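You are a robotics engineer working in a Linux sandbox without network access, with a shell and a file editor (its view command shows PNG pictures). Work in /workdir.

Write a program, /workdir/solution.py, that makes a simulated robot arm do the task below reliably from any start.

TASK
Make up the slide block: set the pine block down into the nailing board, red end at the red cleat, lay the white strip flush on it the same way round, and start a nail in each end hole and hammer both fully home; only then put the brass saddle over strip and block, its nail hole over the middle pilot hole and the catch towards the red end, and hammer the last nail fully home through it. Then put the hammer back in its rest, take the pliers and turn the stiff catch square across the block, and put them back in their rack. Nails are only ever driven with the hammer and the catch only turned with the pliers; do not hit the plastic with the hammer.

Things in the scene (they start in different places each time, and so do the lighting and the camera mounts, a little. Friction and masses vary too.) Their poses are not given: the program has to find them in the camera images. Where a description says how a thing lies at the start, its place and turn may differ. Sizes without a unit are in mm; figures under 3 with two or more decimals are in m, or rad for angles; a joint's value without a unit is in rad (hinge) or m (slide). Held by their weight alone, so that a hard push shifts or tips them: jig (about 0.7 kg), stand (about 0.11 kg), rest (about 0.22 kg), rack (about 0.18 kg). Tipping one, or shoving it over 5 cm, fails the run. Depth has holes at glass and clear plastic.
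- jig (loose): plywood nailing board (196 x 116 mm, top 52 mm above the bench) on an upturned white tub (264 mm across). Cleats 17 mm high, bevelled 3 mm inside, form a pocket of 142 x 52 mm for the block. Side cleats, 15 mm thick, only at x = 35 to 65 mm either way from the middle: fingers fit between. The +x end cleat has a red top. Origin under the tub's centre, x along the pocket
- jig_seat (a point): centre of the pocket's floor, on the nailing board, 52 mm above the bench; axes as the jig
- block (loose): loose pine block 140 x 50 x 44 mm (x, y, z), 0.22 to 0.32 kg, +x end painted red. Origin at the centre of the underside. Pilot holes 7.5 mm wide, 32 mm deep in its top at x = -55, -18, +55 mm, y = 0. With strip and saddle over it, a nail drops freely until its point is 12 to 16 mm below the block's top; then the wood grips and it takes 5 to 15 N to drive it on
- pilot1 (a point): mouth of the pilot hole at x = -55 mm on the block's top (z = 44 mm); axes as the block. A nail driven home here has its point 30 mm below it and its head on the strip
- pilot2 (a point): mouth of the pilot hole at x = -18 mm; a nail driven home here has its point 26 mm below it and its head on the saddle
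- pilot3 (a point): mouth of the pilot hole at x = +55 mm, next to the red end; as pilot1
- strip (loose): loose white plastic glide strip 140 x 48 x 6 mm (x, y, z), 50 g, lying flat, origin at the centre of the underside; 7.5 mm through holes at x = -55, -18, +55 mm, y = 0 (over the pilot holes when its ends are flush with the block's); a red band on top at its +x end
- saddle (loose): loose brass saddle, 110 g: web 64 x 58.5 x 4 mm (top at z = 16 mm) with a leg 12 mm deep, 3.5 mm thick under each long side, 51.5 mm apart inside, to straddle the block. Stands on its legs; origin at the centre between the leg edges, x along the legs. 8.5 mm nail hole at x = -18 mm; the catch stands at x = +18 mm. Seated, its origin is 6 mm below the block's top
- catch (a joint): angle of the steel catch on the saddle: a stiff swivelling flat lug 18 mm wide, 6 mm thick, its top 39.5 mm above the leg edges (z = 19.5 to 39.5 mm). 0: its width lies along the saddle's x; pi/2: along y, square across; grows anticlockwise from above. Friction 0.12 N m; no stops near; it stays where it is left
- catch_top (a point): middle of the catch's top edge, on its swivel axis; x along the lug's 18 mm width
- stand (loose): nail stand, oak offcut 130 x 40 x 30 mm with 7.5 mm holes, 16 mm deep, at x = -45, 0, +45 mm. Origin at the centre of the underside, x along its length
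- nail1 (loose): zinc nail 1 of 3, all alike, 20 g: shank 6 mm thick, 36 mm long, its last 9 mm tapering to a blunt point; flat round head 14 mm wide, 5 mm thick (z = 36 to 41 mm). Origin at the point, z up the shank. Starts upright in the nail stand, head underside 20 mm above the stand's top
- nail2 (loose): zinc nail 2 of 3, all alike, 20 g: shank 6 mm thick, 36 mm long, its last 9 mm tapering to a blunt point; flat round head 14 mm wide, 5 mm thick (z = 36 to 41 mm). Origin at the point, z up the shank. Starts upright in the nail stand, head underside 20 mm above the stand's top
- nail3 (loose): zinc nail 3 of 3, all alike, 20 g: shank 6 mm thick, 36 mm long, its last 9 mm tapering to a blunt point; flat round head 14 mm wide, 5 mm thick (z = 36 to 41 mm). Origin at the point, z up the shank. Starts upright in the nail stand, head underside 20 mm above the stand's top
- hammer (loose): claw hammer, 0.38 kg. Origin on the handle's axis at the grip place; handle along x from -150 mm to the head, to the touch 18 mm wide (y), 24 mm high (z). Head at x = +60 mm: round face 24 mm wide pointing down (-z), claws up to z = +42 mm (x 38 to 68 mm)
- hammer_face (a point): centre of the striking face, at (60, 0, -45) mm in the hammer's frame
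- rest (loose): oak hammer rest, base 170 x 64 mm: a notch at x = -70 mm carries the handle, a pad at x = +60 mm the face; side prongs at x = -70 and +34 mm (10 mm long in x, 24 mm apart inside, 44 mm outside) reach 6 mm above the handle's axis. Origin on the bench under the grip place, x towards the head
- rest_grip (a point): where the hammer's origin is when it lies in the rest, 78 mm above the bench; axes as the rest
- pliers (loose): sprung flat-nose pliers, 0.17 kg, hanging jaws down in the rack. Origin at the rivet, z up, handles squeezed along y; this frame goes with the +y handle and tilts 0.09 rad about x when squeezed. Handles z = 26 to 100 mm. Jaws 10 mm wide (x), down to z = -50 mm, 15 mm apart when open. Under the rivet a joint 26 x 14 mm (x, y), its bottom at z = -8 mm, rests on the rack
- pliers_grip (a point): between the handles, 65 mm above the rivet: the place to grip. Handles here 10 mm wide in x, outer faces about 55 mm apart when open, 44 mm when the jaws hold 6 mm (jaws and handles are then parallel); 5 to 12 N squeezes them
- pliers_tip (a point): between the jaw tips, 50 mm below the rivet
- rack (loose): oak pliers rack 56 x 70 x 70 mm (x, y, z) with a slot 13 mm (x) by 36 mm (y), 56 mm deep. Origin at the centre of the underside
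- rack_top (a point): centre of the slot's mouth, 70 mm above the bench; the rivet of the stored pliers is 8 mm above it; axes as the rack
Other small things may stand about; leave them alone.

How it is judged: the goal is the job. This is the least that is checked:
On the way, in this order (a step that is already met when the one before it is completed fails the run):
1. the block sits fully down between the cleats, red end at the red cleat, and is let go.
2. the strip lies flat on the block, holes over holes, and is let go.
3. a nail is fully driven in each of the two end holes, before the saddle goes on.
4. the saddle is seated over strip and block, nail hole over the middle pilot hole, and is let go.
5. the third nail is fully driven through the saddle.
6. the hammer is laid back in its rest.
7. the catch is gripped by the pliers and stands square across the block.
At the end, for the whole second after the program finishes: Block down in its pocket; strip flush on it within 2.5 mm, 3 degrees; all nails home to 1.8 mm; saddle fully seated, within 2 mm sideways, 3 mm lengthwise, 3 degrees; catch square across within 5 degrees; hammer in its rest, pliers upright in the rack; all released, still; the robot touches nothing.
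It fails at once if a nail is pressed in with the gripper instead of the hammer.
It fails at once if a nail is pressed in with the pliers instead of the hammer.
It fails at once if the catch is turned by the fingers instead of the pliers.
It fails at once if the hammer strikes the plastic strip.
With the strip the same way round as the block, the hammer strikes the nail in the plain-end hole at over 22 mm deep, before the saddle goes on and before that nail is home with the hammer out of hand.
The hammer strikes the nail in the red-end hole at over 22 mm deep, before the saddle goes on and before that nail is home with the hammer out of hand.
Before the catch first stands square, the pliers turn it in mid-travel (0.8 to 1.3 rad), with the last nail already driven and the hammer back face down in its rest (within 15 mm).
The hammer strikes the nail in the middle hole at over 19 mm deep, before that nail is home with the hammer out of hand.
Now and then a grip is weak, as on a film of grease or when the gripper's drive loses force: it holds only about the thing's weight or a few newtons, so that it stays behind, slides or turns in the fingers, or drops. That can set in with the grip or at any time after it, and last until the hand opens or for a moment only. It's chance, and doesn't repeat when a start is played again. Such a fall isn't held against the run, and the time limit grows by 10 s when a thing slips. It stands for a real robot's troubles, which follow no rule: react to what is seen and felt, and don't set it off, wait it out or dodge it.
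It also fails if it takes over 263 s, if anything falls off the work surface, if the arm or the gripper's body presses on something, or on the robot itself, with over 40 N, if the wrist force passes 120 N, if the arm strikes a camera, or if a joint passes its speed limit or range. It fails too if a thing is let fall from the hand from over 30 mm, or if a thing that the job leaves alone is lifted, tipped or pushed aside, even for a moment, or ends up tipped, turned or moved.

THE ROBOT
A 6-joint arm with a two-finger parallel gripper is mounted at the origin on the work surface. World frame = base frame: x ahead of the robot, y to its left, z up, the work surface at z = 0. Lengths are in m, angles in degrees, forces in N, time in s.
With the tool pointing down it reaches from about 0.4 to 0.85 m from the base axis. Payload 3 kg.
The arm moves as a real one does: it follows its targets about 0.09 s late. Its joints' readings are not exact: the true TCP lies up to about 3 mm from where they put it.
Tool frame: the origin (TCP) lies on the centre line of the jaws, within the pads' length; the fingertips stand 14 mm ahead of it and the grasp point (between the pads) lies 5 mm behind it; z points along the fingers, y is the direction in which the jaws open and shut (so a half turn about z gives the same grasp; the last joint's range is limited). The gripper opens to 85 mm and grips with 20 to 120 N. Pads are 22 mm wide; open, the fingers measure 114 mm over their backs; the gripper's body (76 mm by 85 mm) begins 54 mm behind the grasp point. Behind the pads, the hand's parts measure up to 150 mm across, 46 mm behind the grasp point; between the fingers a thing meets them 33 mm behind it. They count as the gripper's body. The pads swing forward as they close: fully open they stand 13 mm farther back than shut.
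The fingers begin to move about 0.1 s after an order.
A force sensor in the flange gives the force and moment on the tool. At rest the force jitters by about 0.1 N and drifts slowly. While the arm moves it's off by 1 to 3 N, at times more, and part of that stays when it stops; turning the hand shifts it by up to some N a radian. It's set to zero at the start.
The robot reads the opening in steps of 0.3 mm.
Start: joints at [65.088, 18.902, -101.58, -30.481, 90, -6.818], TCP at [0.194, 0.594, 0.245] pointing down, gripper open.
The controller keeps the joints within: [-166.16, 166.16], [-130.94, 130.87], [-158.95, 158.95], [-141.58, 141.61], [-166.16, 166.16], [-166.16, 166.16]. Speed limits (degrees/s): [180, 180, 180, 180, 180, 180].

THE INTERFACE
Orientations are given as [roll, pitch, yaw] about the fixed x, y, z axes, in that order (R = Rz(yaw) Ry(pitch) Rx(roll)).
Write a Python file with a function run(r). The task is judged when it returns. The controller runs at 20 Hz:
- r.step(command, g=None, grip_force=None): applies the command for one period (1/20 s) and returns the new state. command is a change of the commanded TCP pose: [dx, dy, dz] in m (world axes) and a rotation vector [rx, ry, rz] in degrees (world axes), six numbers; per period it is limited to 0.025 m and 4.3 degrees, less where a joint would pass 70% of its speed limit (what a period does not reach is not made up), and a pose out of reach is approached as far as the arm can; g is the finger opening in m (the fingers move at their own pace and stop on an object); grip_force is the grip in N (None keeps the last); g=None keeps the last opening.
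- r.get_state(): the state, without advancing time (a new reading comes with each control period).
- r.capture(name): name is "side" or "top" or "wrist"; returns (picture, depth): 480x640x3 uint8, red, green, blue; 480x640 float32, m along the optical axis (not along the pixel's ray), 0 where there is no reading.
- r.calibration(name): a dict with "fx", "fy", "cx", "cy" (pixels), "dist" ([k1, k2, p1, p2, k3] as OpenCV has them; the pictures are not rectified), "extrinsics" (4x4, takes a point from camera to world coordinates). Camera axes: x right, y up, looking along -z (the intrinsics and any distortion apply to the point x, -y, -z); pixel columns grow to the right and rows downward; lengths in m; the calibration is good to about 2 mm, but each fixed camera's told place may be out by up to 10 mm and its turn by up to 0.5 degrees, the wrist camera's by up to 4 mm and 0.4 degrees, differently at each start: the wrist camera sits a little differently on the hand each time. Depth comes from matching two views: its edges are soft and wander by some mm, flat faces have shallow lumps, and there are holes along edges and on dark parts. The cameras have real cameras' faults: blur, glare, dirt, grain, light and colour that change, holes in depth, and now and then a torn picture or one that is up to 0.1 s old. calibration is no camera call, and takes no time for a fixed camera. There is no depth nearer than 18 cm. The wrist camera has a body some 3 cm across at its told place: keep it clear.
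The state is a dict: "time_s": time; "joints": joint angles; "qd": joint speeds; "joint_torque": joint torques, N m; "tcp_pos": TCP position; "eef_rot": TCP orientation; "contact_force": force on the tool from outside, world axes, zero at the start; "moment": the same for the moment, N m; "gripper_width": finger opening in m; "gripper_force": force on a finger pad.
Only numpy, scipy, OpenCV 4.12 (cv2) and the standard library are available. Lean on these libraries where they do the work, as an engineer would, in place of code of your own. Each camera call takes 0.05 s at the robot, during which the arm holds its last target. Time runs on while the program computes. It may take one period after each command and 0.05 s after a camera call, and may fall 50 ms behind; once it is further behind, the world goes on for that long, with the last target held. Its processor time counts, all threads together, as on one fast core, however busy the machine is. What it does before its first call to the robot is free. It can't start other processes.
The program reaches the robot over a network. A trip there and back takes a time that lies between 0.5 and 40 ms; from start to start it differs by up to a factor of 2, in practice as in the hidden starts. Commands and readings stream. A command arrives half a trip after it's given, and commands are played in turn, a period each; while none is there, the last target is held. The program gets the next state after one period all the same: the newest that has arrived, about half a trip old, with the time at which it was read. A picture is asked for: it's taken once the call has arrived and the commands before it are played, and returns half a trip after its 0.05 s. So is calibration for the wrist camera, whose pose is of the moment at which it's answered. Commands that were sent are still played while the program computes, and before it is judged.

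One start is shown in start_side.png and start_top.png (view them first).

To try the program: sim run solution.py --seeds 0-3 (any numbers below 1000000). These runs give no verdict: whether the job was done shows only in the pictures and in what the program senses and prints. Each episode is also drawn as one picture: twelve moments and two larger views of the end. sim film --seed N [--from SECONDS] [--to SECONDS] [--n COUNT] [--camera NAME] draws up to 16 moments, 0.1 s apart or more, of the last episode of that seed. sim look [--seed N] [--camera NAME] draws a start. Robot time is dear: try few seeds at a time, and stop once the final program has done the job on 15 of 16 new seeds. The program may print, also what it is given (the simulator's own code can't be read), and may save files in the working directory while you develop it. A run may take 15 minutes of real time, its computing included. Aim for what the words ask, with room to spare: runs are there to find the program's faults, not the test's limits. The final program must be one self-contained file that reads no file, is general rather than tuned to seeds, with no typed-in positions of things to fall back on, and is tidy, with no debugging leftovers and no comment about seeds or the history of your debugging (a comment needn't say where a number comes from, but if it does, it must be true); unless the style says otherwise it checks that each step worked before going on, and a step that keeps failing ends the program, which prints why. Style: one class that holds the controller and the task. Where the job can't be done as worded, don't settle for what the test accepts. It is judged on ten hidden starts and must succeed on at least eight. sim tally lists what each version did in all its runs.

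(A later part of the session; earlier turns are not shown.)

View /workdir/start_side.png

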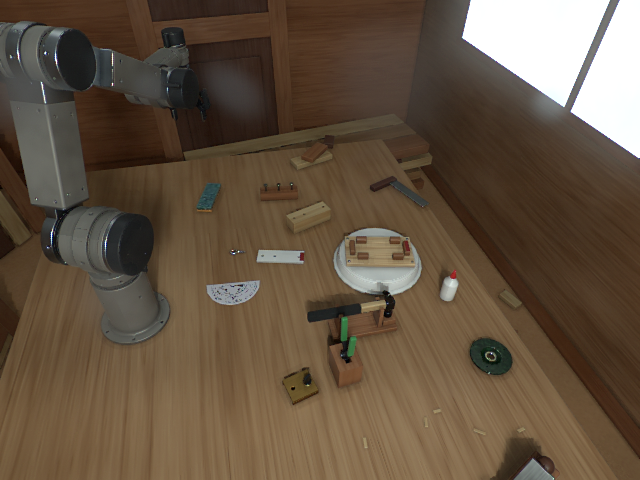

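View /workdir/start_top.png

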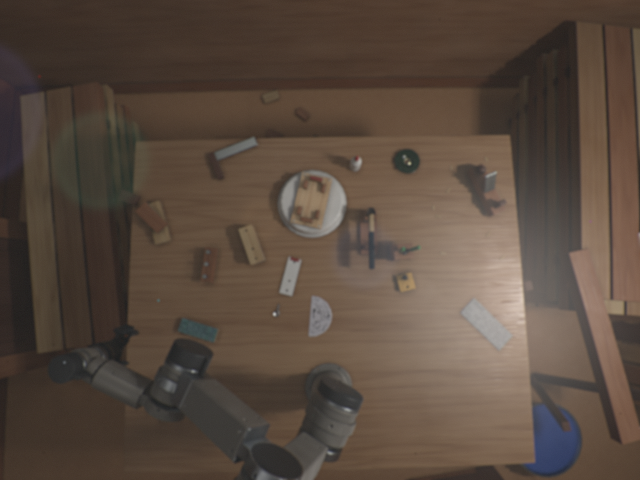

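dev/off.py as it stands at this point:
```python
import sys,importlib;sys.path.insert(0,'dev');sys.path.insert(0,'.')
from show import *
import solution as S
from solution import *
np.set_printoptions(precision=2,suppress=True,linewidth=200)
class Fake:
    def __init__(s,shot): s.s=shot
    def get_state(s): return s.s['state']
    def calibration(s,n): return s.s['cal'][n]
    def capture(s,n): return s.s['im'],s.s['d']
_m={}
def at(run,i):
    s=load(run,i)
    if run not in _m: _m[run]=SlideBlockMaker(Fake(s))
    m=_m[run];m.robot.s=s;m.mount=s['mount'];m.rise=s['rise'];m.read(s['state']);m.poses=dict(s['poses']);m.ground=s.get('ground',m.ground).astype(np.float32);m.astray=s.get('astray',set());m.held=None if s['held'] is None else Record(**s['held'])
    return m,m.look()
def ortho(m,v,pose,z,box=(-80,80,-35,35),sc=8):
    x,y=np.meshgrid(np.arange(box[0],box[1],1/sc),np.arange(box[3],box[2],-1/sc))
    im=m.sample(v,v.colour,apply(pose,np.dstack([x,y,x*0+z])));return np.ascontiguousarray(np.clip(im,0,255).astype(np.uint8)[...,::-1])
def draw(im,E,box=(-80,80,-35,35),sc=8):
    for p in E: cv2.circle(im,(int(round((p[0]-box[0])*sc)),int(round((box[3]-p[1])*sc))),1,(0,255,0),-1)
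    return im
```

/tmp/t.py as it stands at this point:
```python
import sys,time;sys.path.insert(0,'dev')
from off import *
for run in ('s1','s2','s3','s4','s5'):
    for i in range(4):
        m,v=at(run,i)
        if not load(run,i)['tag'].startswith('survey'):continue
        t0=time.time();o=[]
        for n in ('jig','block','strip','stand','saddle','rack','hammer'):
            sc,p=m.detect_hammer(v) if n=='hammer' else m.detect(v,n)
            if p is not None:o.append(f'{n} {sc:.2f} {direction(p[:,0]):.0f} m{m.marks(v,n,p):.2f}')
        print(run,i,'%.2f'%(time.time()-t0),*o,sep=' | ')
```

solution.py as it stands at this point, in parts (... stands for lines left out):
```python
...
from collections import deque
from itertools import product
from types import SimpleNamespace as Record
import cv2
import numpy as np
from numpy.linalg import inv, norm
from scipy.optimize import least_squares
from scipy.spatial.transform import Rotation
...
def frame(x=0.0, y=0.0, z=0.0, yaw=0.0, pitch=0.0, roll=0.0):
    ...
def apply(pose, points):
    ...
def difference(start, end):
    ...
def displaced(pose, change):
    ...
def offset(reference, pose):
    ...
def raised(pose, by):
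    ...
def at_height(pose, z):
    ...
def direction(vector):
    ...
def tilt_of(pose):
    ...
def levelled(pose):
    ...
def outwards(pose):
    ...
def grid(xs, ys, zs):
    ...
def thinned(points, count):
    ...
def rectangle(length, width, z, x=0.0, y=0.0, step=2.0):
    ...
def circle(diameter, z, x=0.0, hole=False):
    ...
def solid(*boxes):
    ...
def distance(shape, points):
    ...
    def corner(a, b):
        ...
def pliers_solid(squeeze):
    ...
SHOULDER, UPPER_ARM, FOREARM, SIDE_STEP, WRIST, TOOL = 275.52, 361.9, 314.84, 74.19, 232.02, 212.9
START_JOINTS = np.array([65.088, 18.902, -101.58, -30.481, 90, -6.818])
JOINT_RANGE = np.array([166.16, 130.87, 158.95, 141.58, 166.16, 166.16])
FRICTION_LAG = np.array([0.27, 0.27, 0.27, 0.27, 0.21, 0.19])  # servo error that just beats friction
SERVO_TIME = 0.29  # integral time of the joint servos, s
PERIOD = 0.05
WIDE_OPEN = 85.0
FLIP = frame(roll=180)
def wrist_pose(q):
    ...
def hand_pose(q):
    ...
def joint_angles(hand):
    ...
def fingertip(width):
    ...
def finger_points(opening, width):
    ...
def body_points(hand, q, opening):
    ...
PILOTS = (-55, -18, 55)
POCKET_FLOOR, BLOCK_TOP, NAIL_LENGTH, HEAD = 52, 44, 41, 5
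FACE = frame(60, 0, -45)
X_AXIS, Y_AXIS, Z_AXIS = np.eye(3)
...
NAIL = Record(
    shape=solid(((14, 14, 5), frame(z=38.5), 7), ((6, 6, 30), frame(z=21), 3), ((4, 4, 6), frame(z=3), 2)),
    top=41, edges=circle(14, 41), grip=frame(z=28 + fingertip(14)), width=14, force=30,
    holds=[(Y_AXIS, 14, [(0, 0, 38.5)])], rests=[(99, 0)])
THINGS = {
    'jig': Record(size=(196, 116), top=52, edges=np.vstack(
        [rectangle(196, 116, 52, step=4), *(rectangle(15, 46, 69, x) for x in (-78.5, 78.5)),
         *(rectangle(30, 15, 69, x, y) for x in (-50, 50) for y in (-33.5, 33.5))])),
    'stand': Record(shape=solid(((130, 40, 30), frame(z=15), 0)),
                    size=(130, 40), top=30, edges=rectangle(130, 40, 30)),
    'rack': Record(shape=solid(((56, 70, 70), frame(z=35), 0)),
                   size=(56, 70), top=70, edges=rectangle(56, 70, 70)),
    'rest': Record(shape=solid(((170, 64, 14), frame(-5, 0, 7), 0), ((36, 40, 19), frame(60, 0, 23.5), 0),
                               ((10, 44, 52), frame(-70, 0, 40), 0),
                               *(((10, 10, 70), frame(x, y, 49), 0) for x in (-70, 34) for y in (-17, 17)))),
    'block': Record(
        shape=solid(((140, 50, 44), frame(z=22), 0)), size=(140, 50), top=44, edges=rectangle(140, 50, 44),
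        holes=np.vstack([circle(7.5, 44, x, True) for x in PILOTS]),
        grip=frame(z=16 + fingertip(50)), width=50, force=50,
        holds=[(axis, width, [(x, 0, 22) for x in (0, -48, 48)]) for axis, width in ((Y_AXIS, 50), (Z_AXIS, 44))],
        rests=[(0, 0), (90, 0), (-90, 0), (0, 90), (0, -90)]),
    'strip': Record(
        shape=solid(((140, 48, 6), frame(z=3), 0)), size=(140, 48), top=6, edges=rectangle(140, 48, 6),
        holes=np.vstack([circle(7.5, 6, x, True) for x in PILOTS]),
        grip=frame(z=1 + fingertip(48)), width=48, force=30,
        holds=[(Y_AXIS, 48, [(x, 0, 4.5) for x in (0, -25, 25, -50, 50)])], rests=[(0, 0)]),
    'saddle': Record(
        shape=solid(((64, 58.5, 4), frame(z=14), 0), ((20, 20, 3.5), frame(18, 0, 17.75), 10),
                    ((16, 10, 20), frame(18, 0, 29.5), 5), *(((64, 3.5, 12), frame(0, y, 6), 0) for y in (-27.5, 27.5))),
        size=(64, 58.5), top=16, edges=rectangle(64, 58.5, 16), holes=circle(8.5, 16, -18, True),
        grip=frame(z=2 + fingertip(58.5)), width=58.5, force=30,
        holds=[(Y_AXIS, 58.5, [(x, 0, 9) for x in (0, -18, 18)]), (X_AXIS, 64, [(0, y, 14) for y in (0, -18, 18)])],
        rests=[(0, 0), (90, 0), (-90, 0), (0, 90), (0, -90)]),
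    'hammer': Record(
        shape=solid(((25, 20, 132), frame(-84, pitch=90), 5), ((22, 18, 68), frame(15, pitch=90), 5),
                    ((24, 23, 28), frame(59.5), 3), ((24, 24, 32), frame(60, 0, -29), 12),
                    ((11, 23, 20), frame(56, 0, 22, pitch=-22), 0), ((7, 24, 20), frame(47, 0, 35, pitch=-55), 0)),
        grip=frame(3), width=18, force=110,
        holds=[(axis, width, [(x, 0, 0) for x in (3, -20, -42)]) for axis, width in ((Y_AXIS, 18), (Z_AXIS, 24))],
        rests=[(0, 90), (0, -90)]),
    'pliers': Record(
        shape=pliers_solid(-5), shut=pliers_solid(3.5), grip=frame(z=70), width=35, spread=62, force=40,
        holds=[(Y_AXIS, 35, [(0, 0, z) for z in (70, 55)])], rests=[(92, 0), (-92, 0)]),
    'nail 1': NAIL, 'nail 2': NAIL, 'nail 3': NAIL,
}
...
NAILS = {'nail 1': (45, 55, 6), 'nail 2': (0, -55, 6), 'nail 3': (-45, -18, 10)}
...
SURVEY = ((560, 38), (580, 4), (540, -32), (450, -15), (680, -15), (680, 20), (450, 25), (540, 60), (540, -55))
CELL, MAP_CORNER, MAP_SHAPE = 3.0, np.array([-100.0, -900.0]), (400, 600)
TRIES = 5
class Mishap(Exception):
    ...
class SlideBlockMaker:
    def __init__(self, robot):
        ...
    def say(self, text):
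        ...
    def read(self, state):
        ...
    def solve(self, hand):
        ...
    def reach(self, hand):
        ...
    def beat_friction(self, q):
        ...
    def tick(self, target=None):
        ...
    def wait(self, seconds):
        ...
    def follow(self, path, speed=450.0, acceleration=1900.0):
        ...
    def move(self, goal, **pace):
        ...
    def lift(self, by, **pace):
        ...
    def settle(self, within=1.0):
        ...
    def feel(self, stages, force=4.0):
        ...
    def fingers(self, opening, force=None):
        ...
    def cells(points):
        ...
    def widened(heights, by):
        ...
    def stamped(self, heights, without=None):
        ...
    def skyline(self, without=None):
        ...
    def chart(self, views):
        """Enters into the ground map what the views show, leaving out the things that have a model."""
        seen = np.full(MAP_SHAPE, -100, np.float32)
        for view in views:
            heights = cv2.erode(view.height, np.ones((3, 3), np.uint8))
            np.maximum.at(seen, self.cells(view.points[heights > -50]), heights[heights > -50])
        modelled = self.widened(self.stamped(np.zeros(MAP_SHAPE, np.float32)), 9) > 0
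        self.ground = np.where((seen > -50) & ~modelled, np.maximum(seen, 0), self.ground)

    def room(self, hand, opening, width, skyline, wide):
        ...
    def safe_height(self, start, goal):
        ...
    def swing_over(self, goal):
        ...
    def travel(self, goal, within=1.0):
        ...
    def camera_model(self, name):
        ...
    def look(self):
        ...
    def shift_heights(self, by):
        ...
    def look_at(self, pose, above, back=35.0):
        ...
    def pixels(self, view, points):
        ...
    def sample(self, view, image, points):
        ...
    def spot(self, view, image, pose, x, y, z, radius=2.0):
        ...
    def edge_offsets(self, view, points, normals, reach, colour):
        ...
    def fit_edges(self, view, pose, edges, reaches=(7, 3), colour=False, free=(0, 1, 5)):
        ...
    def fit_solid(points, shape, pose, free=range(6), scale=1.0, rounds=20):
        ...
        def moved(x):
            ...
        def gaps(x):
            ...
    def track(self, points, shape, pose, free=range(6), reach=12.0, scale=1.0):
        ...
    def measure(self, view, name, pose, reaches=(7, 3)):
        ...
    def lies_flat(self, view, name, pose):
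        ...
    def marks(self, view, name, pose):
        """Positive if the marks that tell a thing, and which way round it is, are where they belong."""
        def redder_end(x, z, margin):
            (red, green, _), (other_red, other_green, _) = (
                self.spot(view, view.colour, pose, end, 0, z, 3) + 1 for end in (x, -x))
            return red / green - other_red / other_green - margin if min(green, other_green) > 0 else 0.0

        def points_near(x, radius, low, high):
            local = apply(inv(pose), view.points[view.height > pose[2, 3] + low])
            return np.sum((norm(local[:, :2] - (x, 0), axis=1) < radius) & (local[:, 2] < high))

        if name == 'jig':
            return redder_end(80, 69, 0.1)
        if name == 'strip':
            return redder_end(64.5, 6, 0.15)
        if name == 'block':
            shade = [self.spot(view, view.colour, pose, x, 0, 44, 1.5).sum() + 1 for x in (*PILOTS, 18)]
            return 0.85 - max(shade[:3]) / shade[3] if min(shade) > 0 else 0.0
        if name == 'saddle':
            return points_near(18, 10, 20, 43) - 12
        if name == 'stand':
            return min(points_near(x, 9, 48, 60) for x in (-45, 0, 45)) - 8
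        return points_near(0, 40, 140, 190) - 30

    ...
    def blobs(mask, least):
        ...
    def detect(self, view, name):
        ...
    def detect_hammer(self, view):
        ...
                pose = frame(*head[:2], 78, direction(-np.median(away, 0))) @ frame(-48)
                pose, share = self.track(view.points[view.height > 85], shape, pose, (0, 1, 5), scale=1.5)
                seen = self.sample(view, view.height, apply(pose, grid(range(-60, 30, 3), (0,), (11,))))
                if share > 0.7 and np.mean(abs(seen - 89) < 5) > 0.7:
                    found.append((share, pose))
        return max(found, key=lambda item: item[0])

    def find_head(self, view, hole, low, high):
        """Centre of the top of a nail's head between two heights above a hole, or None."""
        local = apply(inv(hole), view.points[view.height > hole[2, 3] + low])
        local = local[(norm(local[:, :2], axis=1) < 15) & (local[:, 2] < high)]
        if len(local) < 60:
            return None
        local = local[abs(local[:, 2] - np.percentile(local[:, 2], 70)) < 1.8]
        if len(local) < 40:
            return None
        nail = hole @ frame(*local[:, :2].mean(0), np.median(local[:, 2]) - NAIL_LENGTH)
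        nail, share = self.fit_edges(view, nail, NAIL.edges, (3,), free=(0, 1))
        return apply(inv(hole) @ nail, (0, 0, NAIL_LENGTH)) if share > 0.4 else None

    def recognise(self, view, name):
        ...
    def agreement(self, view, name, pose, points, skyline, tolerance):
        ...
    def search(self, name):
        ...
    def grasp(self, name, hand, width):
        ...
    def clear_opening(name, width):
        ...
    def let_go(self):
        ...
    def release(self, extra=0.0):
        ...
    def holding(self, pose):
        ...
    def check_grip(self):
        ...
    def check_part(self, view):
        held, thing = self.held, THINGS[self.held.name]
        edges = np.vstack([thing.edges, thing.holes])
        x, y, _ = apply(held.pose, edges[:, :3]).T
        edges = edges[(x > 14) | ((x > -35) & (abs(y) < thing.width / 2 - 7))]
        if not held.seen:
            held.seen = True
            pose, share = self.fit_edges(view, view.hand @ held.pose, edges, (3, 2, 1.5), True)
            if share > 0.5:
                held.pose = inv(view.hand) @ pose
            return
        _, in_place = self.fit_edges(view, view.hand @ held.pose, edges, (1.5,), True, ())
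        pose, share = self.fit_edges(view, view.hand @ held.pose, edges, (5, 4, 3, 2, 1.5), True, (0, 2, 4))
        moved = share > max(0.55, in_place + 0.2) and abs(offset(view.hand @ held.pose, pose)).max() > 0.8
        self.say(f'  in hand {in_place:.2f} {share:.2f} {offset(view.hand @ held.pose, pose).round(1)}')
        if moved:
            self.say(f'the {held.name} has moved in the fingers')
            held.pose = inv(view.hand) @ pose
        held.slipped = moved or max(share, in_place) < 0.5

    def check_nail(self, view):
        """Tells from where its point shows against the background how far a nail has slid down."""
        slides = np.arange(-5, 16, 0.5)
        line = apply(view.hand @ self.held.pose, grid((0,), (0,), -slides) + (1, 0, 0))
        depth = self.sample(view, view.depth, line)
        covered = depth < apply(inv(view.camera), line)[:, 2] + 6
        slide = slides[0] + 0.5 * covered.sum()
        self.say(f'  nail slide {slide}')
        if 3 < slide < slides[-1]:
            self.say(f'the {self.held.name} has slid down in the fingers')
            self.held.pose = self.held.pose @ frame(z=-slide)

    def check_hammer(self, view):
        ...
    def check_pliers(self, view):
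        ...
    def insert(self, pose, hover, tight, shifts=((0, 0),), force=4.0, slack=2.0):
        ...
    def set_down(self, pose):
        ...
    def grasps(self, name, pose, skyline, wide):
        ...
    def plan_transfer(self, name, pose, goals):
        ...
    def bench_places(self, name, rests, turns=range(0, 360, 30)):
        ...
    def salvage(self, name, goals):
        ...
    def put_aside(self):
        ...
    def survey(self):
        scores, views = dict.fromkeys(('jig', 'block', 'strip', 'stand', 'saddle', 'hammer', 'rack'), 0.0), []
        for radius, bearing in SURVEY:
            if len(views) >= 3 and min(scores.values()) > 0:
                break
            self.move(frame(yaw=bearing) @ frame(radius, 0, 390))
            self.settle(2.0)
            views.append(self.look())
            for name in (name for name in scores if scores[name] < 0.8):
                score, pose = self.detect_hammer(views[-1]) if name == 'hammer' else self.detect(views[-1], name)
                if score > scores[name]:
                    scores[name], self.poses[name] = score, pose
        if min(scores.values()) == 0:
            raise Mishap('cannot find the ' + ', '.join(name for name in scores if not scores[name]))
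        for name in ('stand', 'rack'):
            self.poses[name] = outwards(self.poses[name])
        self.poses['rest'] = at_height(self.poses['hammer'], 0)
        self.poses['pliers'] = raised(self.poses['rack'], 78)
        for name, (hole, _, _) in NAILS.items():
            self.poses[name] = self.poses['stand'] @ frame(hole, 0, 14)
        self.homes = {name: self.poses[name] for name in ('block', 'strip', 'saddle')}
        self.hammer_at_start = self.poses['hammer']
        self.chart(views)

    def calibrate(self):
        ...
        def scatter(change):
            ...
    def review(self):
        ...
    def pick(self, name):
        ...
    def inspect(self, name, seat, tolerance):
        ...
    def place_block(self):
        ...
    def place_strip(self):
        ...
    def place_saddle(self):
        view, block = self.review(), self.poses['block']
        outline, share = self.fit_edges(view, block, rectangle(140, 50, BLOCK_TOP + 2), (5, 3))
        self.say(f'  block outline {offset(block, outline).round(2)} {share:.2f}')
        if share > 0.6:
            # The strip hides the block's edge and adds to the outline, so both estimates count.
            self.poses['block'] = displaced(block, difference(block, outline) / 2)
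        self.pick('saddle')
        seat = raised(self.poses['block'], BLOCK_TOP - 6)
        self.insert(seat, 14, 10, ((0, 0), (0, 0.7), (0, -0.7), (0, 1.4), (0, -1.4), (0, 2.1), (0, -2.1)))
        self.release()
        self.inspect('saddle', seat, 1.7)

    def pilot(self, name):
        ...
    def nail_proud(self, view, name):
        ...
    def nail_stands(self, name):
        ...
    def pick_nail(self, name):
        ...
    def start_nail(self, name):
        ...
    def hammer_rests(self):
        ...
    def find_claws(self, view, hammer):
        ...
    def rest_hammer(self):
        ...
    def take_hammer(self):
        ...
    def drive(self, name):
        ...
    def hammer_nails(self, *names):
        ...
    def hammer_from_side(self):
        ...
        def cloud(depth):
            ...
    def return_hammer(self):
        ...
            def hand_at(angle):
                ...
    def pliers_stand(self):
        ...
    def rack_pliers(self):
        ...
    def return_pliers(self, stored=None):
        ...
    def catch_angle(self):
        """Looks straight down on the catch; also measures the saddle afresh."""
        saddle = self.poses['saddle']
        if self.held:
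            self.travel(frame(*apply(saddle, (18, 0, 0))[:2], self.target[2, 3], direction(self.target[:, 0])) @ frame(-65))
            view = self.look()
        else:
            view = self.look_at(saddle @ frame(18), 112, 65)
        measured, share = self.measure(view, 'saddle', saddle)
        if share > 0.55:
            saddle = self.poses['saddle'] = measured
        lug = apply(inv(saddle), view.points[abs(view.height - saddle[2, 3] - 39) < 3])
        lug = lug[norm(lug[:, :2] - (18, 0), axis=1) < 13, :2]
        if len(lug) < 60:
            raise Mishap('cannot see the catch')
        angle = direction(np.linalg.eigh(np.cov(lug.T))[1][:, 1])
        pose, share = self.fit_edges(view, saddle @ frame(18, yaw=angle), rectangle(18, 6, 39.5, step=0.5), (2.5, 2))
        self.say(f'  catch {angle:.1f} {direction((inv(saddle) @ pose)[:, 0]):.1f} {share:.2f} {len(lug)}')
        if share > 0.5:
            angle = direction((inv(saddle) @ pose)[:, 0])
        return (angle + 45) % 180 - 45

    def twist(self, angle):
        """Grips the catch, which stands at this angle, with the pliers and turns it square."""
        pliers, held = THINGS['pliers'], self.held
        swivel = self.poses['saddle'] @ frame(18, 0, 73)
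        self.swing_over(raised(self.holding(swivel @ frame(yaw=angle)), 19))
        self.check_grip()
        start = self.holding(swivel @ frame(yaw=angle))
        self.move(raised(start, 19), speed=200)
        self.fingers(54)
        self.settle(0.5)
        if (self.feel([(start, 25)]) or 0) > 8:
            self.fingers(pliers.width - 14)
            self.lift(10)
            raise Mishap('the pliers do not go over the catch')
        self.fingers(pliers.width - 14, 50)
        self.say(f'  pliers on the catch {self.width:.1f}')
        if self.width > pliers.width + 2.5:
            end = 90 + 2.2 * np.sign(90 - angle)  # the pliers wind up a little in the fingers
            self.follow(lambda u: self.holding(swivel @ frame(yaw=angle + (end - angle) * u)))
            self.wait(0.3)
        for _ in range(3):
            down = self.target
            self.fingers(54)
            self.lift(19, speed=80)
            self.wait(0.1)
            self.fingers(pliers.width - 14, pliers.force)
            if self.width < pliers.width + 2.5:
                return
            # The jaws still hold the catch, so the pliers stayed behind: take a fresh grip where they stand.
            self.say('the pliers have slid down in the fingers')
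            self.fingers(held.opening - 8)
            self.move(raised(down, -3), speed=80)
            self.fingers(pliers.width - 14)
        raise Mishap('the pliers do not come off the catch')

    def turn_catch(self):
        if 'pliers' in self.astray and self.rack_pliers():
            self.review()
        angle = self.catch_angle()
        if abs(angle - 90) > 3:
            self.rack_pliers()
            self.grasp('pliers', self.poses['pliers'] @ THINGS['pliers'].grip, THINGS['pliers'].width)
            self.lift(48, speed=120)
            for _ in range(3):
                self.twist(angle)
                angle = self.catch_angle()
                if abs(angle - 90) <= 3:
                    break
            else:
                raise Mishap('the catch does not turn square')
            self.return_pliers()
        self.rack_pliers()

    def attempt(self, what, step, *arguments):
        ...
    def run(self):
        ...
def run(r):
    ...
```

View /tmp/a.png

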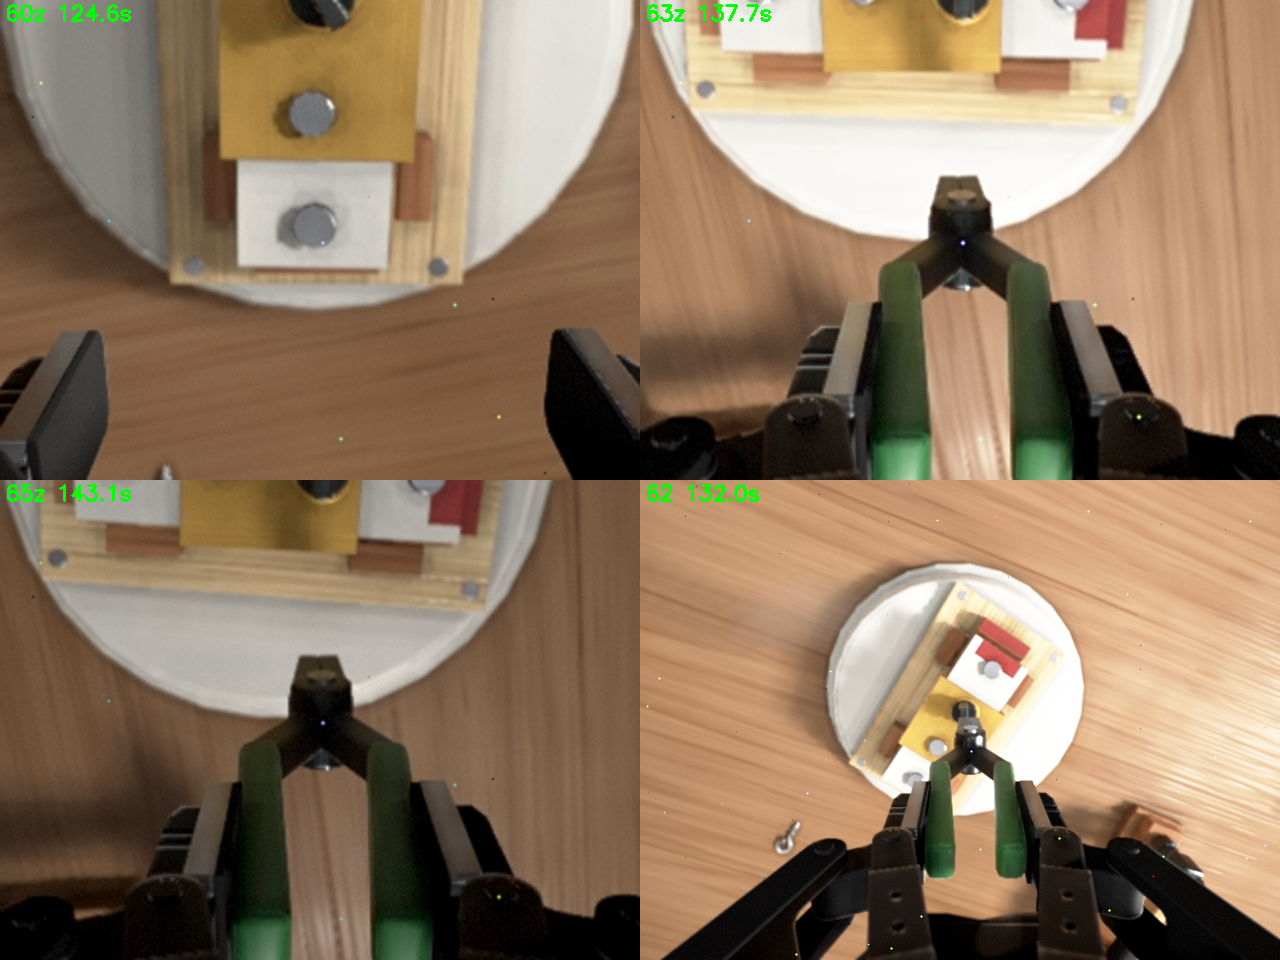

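```bash
cd /workdir && cat > /tmp/t.py <<'E'
import sys,time;sys.path.insert(0,'dev')
from off import *
ims=[]
for run,i in (('s10',60),('s10',63),('s10',65),('s1',48),('s1',58),('s2',58)):
    m,v=at(run,i)
    sad,sh=m.measure(v,'saddle',m.poses['saddle'])
    lug=apply(inv(sad), v.points[abs(v.height - sad[2, 3] - 39) < 3]);lug = lug[norm(lug[:, :2] - (18, 0), axis=1) < 13, :2]
    ang=direction(np.linalg.eigh(np.cov(lug.T))[1][:, 1])
    E=rectangle(18, 6, 39.5, step=0.5)
    p,s1=m.fit_edges(v,sad@frame(18,yaw=ang),E,(2.5,2))
    p2,s2=m.fit_edges(v,p,E,(1.5,1.2),True)
    print(run,i,ang%180,offset(sad,p),s1,offset(sad,p2),s2, 'saddle vs block',offset(m.poses['block'],sad), 'cam',apply(inv(sad),v.camera[:3,3]))
    box=(3,33,-15,15)
    im=ortho(m,v,sad,39.5,box,20);im=np.clip(im*1.8,0,255).astype(np.uint8)
    draw(im,apply(inv(sad)@p,E[:,:3]),box,20)
    for q in lug: cv2.circle(im,(int((q[0]-3)*20),int((15-q[1])*20)),1,(0,0,255),-1)
    ims.append(im)
cv2.imwrite('/tmp/a.png',np.vstack([np.hstack(ims[:3]),np.hstack(ims[3:])]))
E
python3 /tmp/t.py
```

View /tmp/a.png

```text
s10 60 33.06773189028277 [  18.28    0.15    0.     -0.     -0.   -147.26] 1.0 [  18.13   -0.09    0.     -0.     -0.   -146.18] 0.8020833333333334 saddle vs block [ 0.21  0.34 38.    0.    0.    0.11] cam [ 29.59   4.65 241.88]
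s10 63 84.36088583385387 [17.71 -0.27  0.    0.    0.   84.94] 1.0 [17.76  0.66  0.    0.    0.   85.  ] 0.6979166666666666 saddle vs block [ 1.51 -0.23 38.    0.    0.    2.54] cam [ 11.99  12.91 294.06]
s10 65 90.09798212616778 [17.64 -0.25  0.    0.    0.   87.98] 0.96875 [17.78  1.32  0.    0.    0.   92.34] 0.7708333333333334 saddle vs block [ 2.76 -0.11 38.    0.    0.    2.56] cam [ 11.48  12.76 294.02]
s1 48 26.370177173143333 [  18.08   -0.11    0.     -0.     -0.   -154.42] 1.0 [  19.92    0.76    0.     -0.     -0.   -158.71] 0.78125 saddle vs block [-0.48 -0.58 38.    0.    0.   -1.35] cam [ 29.44   4.28 238.34]
s1 58 86.6800370471566 [17.84 -0.1   0.    0.    0.   86.1 ] 1.0 [17.74  0.11  0.    0.    0.   83.53] 0.7604166666666666 saddle vs block [-0.2  -1.02 38.    0.    0.    0.72] cam [ 29.28   3.59 238.36]
s2 58 91.20870932515727 [17.96 -0.2   0.    0.    0.   92.3 ] 1.0 [17.85 -0.88  0.    0.    0.   89.38] 0.7916666666666666 saddle vs block [ 0.84 -0.37 38.    0.    0.    1.34] cam [ 30.04   6.83 240.29]
```

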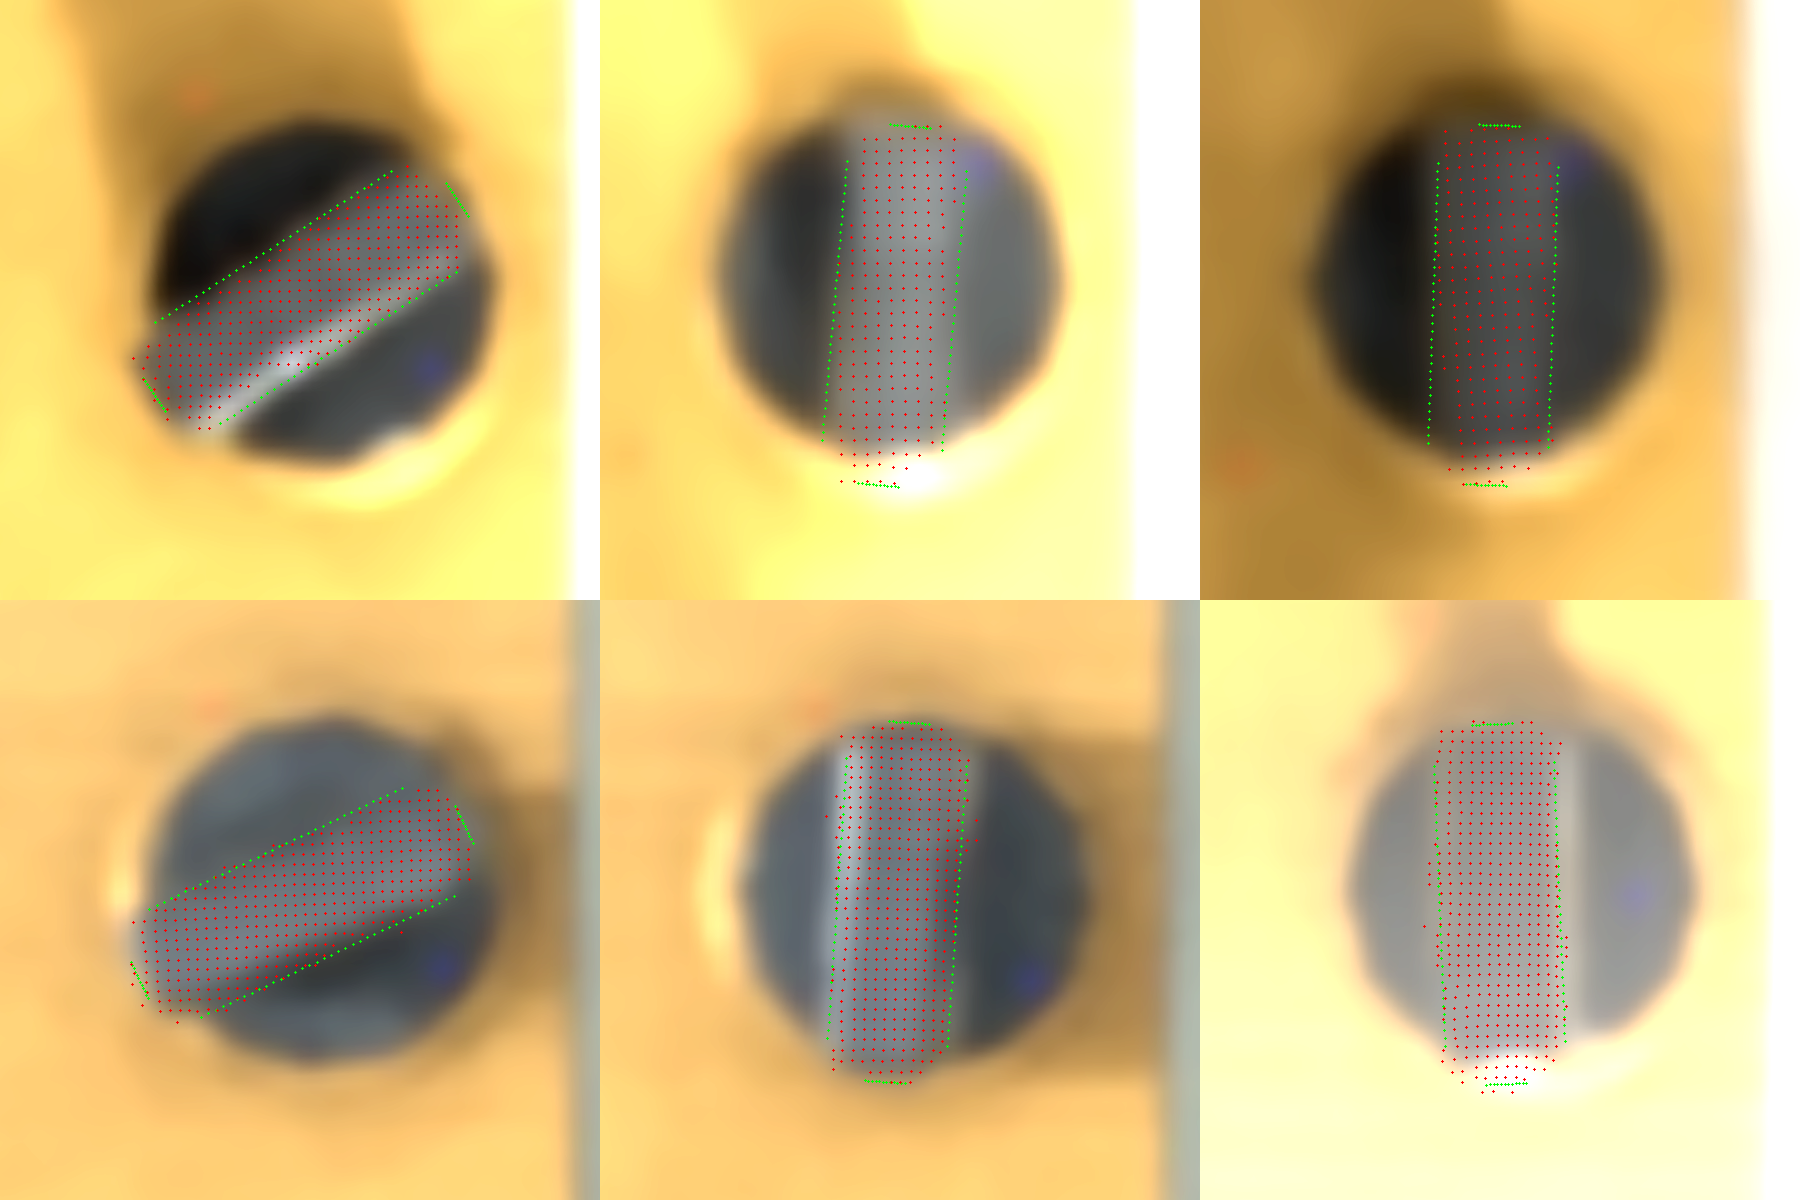

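```bash
cd /workdir && cat > dev/ed.py <<'E'
s=open('/workdir/solution.py').read()
def rep(a,b):
    global s
    assert s.count(a)==1,(s.count(a),a)
    s=s.replace(a,b)
def between(a,b,new):
    global s
    assert s.count(a)==1,(s.count(a),a)
    i=s.index(a);j=s.index(b,i);s=s[:i]+new+s[j:]
def save(): open('/workdir/solution.py','w').write(s)
E
python3 - <<'E'
import sys;sys.path.insert(0,'dev')
from ed import *
rep("np.maximum(seen, 0), self.ground)","seen * (seen > 3.5), self.ground)")
rep('''        covered = depth < apply(inv(view.camera), line)[:, 2] + 6
        slide = slides[0] + 0.5 * covered.sum()
''','''        slide = slides[np.argmax(depth > apply(inv(view.camera), line)[:, 2] + 2)]
''')
rep("if 3 < slide < slides[-1]:","if slide > 3:")
rep("abs(offset(view.hand @ held.pose, pose)).max() > 0.8","abs(offset(view.hand @ held.pose, pose)).max() > 1.5")
rep("rectangle(140, 50, BLOCK_TOP + 2), (5, 3))","rectangle(140, 50, BLOCK_TOP + 2), (5, 3), free=(1, 5))")
rep('''        if name == 'stand':
            return min(points_near(x, 9, 48, 60) for x in (-45, 0, 45)) - 8
        return points_near(0, 40, 140, 190) - 30
''','''        return min(points_near(x, 9, 48, 60) for x in (-45, 0, 45)) - 8
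''')
rep('''    def find_head(self''','''    def detect_rack(self, view):
        """Finds the rack by the pliers' handles that stand above it."""
        rack, found = THINGS['rack'], [(0.0, None)]
        tall = view.points[abs(view.height - 150) < 35][:, :2]
        for blob in self.blobs(abs(cv2.medianBlur(view.height, 5) - rack.top) < 3, 150):
            near = tall[norm(tall - np.median(view.points[blob], 0)[:2], axis=1) < 65]
            if len(near) > 100:
                centre, sides, angle = cv2.minAreaRect(near)
                if abs(max(sides) - 62) < 14 and min(sides) < 25:
                    pose = frame(*centre, 0, angle + 90 * (sides[0] > sides[1]))
                    pose, share = self.fit_edges(view, pose, rack.edges, (10, 5, 3))
                    if share > 0.35:
                        found.append((share, pose))
        return max(found, key=lambda item: item[0])

    def find_head(self''')
rep('''                score, pose = self.detect_hammer(views[-1]) if name == 'hammer' else self.detect(views[-1], name)
''','''                score, pose = (self.detect_hammer(views[-1]) if name == 'hammer' else
                               self.detect_rack(views[-1]) if name == 'rack' else self.detect(views[-1], name))
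''')
rep('''            angle = direction((inv(saddle) @ pose)[:, 0])
''','''            angle += offset(saddle @ frame(yaw=angle), pose)[5] / 2
''')
rep('''            end = 90 + 2.2 * np.sign(90 - angle)  # the pliers wind up a little in the fingers
            self.follow(lambda u: self.holding(swivel @ frame(yaw=angle + (end - angle) * u)))
''','''            # Before the catch yields, saddle and block take up their play and the pliers wind up.
            sense = np.sign(90 - angle)
            play = np.clip(2.2 - sense * offset(self.poses['jig'], self.poses['saddle'])[5], 0, 4)
            end = 90 + sense * (play + 3)
            self.follow(lambda u: self.holding(swivel @ frame(z=0.7, yaw=angle + (end - angle) * u)))
''')
rep("if abs(angle - 90) > 3:","if abs(angle - 90) > 2.5:")
rep("if abs(angle - 90) <= 3:","if abs(angle - 90) <= 2.5:")
save()
E
cat > /tmp/t.py <<'E'
import sys,time;sys.path.insert(0,'dev')
from off import *
for run in ('s1','s2','s3','s4','s5','s10','s11','s12'):
    o=[]
    for i in range(9):
        try:
            if 'survey' not in load(run,i)['tag']:continue
        except Exception: continue
        m,v=at(run,i);sc,p=m.detect_rack(v)
        if p is not None:o.append(f'{i}: {sc:.2f} {p[:2,3].round(0)} {direction(outwards(p)[:,0]):.0f}')
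    print(run,*o,sep=' | ')
for i in (18,21,44,49):
    m,v=at('s10',i);m.check_nail(v)
E
python3 /tmp/t.py
```

```text
s1 | 2: 0.71 [ 509. -389.] 0 | 3: 0.74 [ 506. -390.] -0
s2 | 2: 0.67 [ 482. -418.] -6
s3 | 2: 0.71 [ 591. -285.] 9 | 3: 0.71 [ 588. -285.] 7 | 8: 0.81 [ 592. -288.] 8
s4 | 1: 0.79 [ 661. -251.] -13
s5 | 1: 0.73 [ 578. -264.] -0 | 2: 0.79 [ 583. -268.] -0
s10
s11
s12 | 2: 0.70 [ 645. -290.] 7
 42.1 s:   nail slide 0.5
 51.6 s:   nail slide -2.0
 91.8 s:   nail slide -1.5
103.8 s:   nail slide -2.0
```

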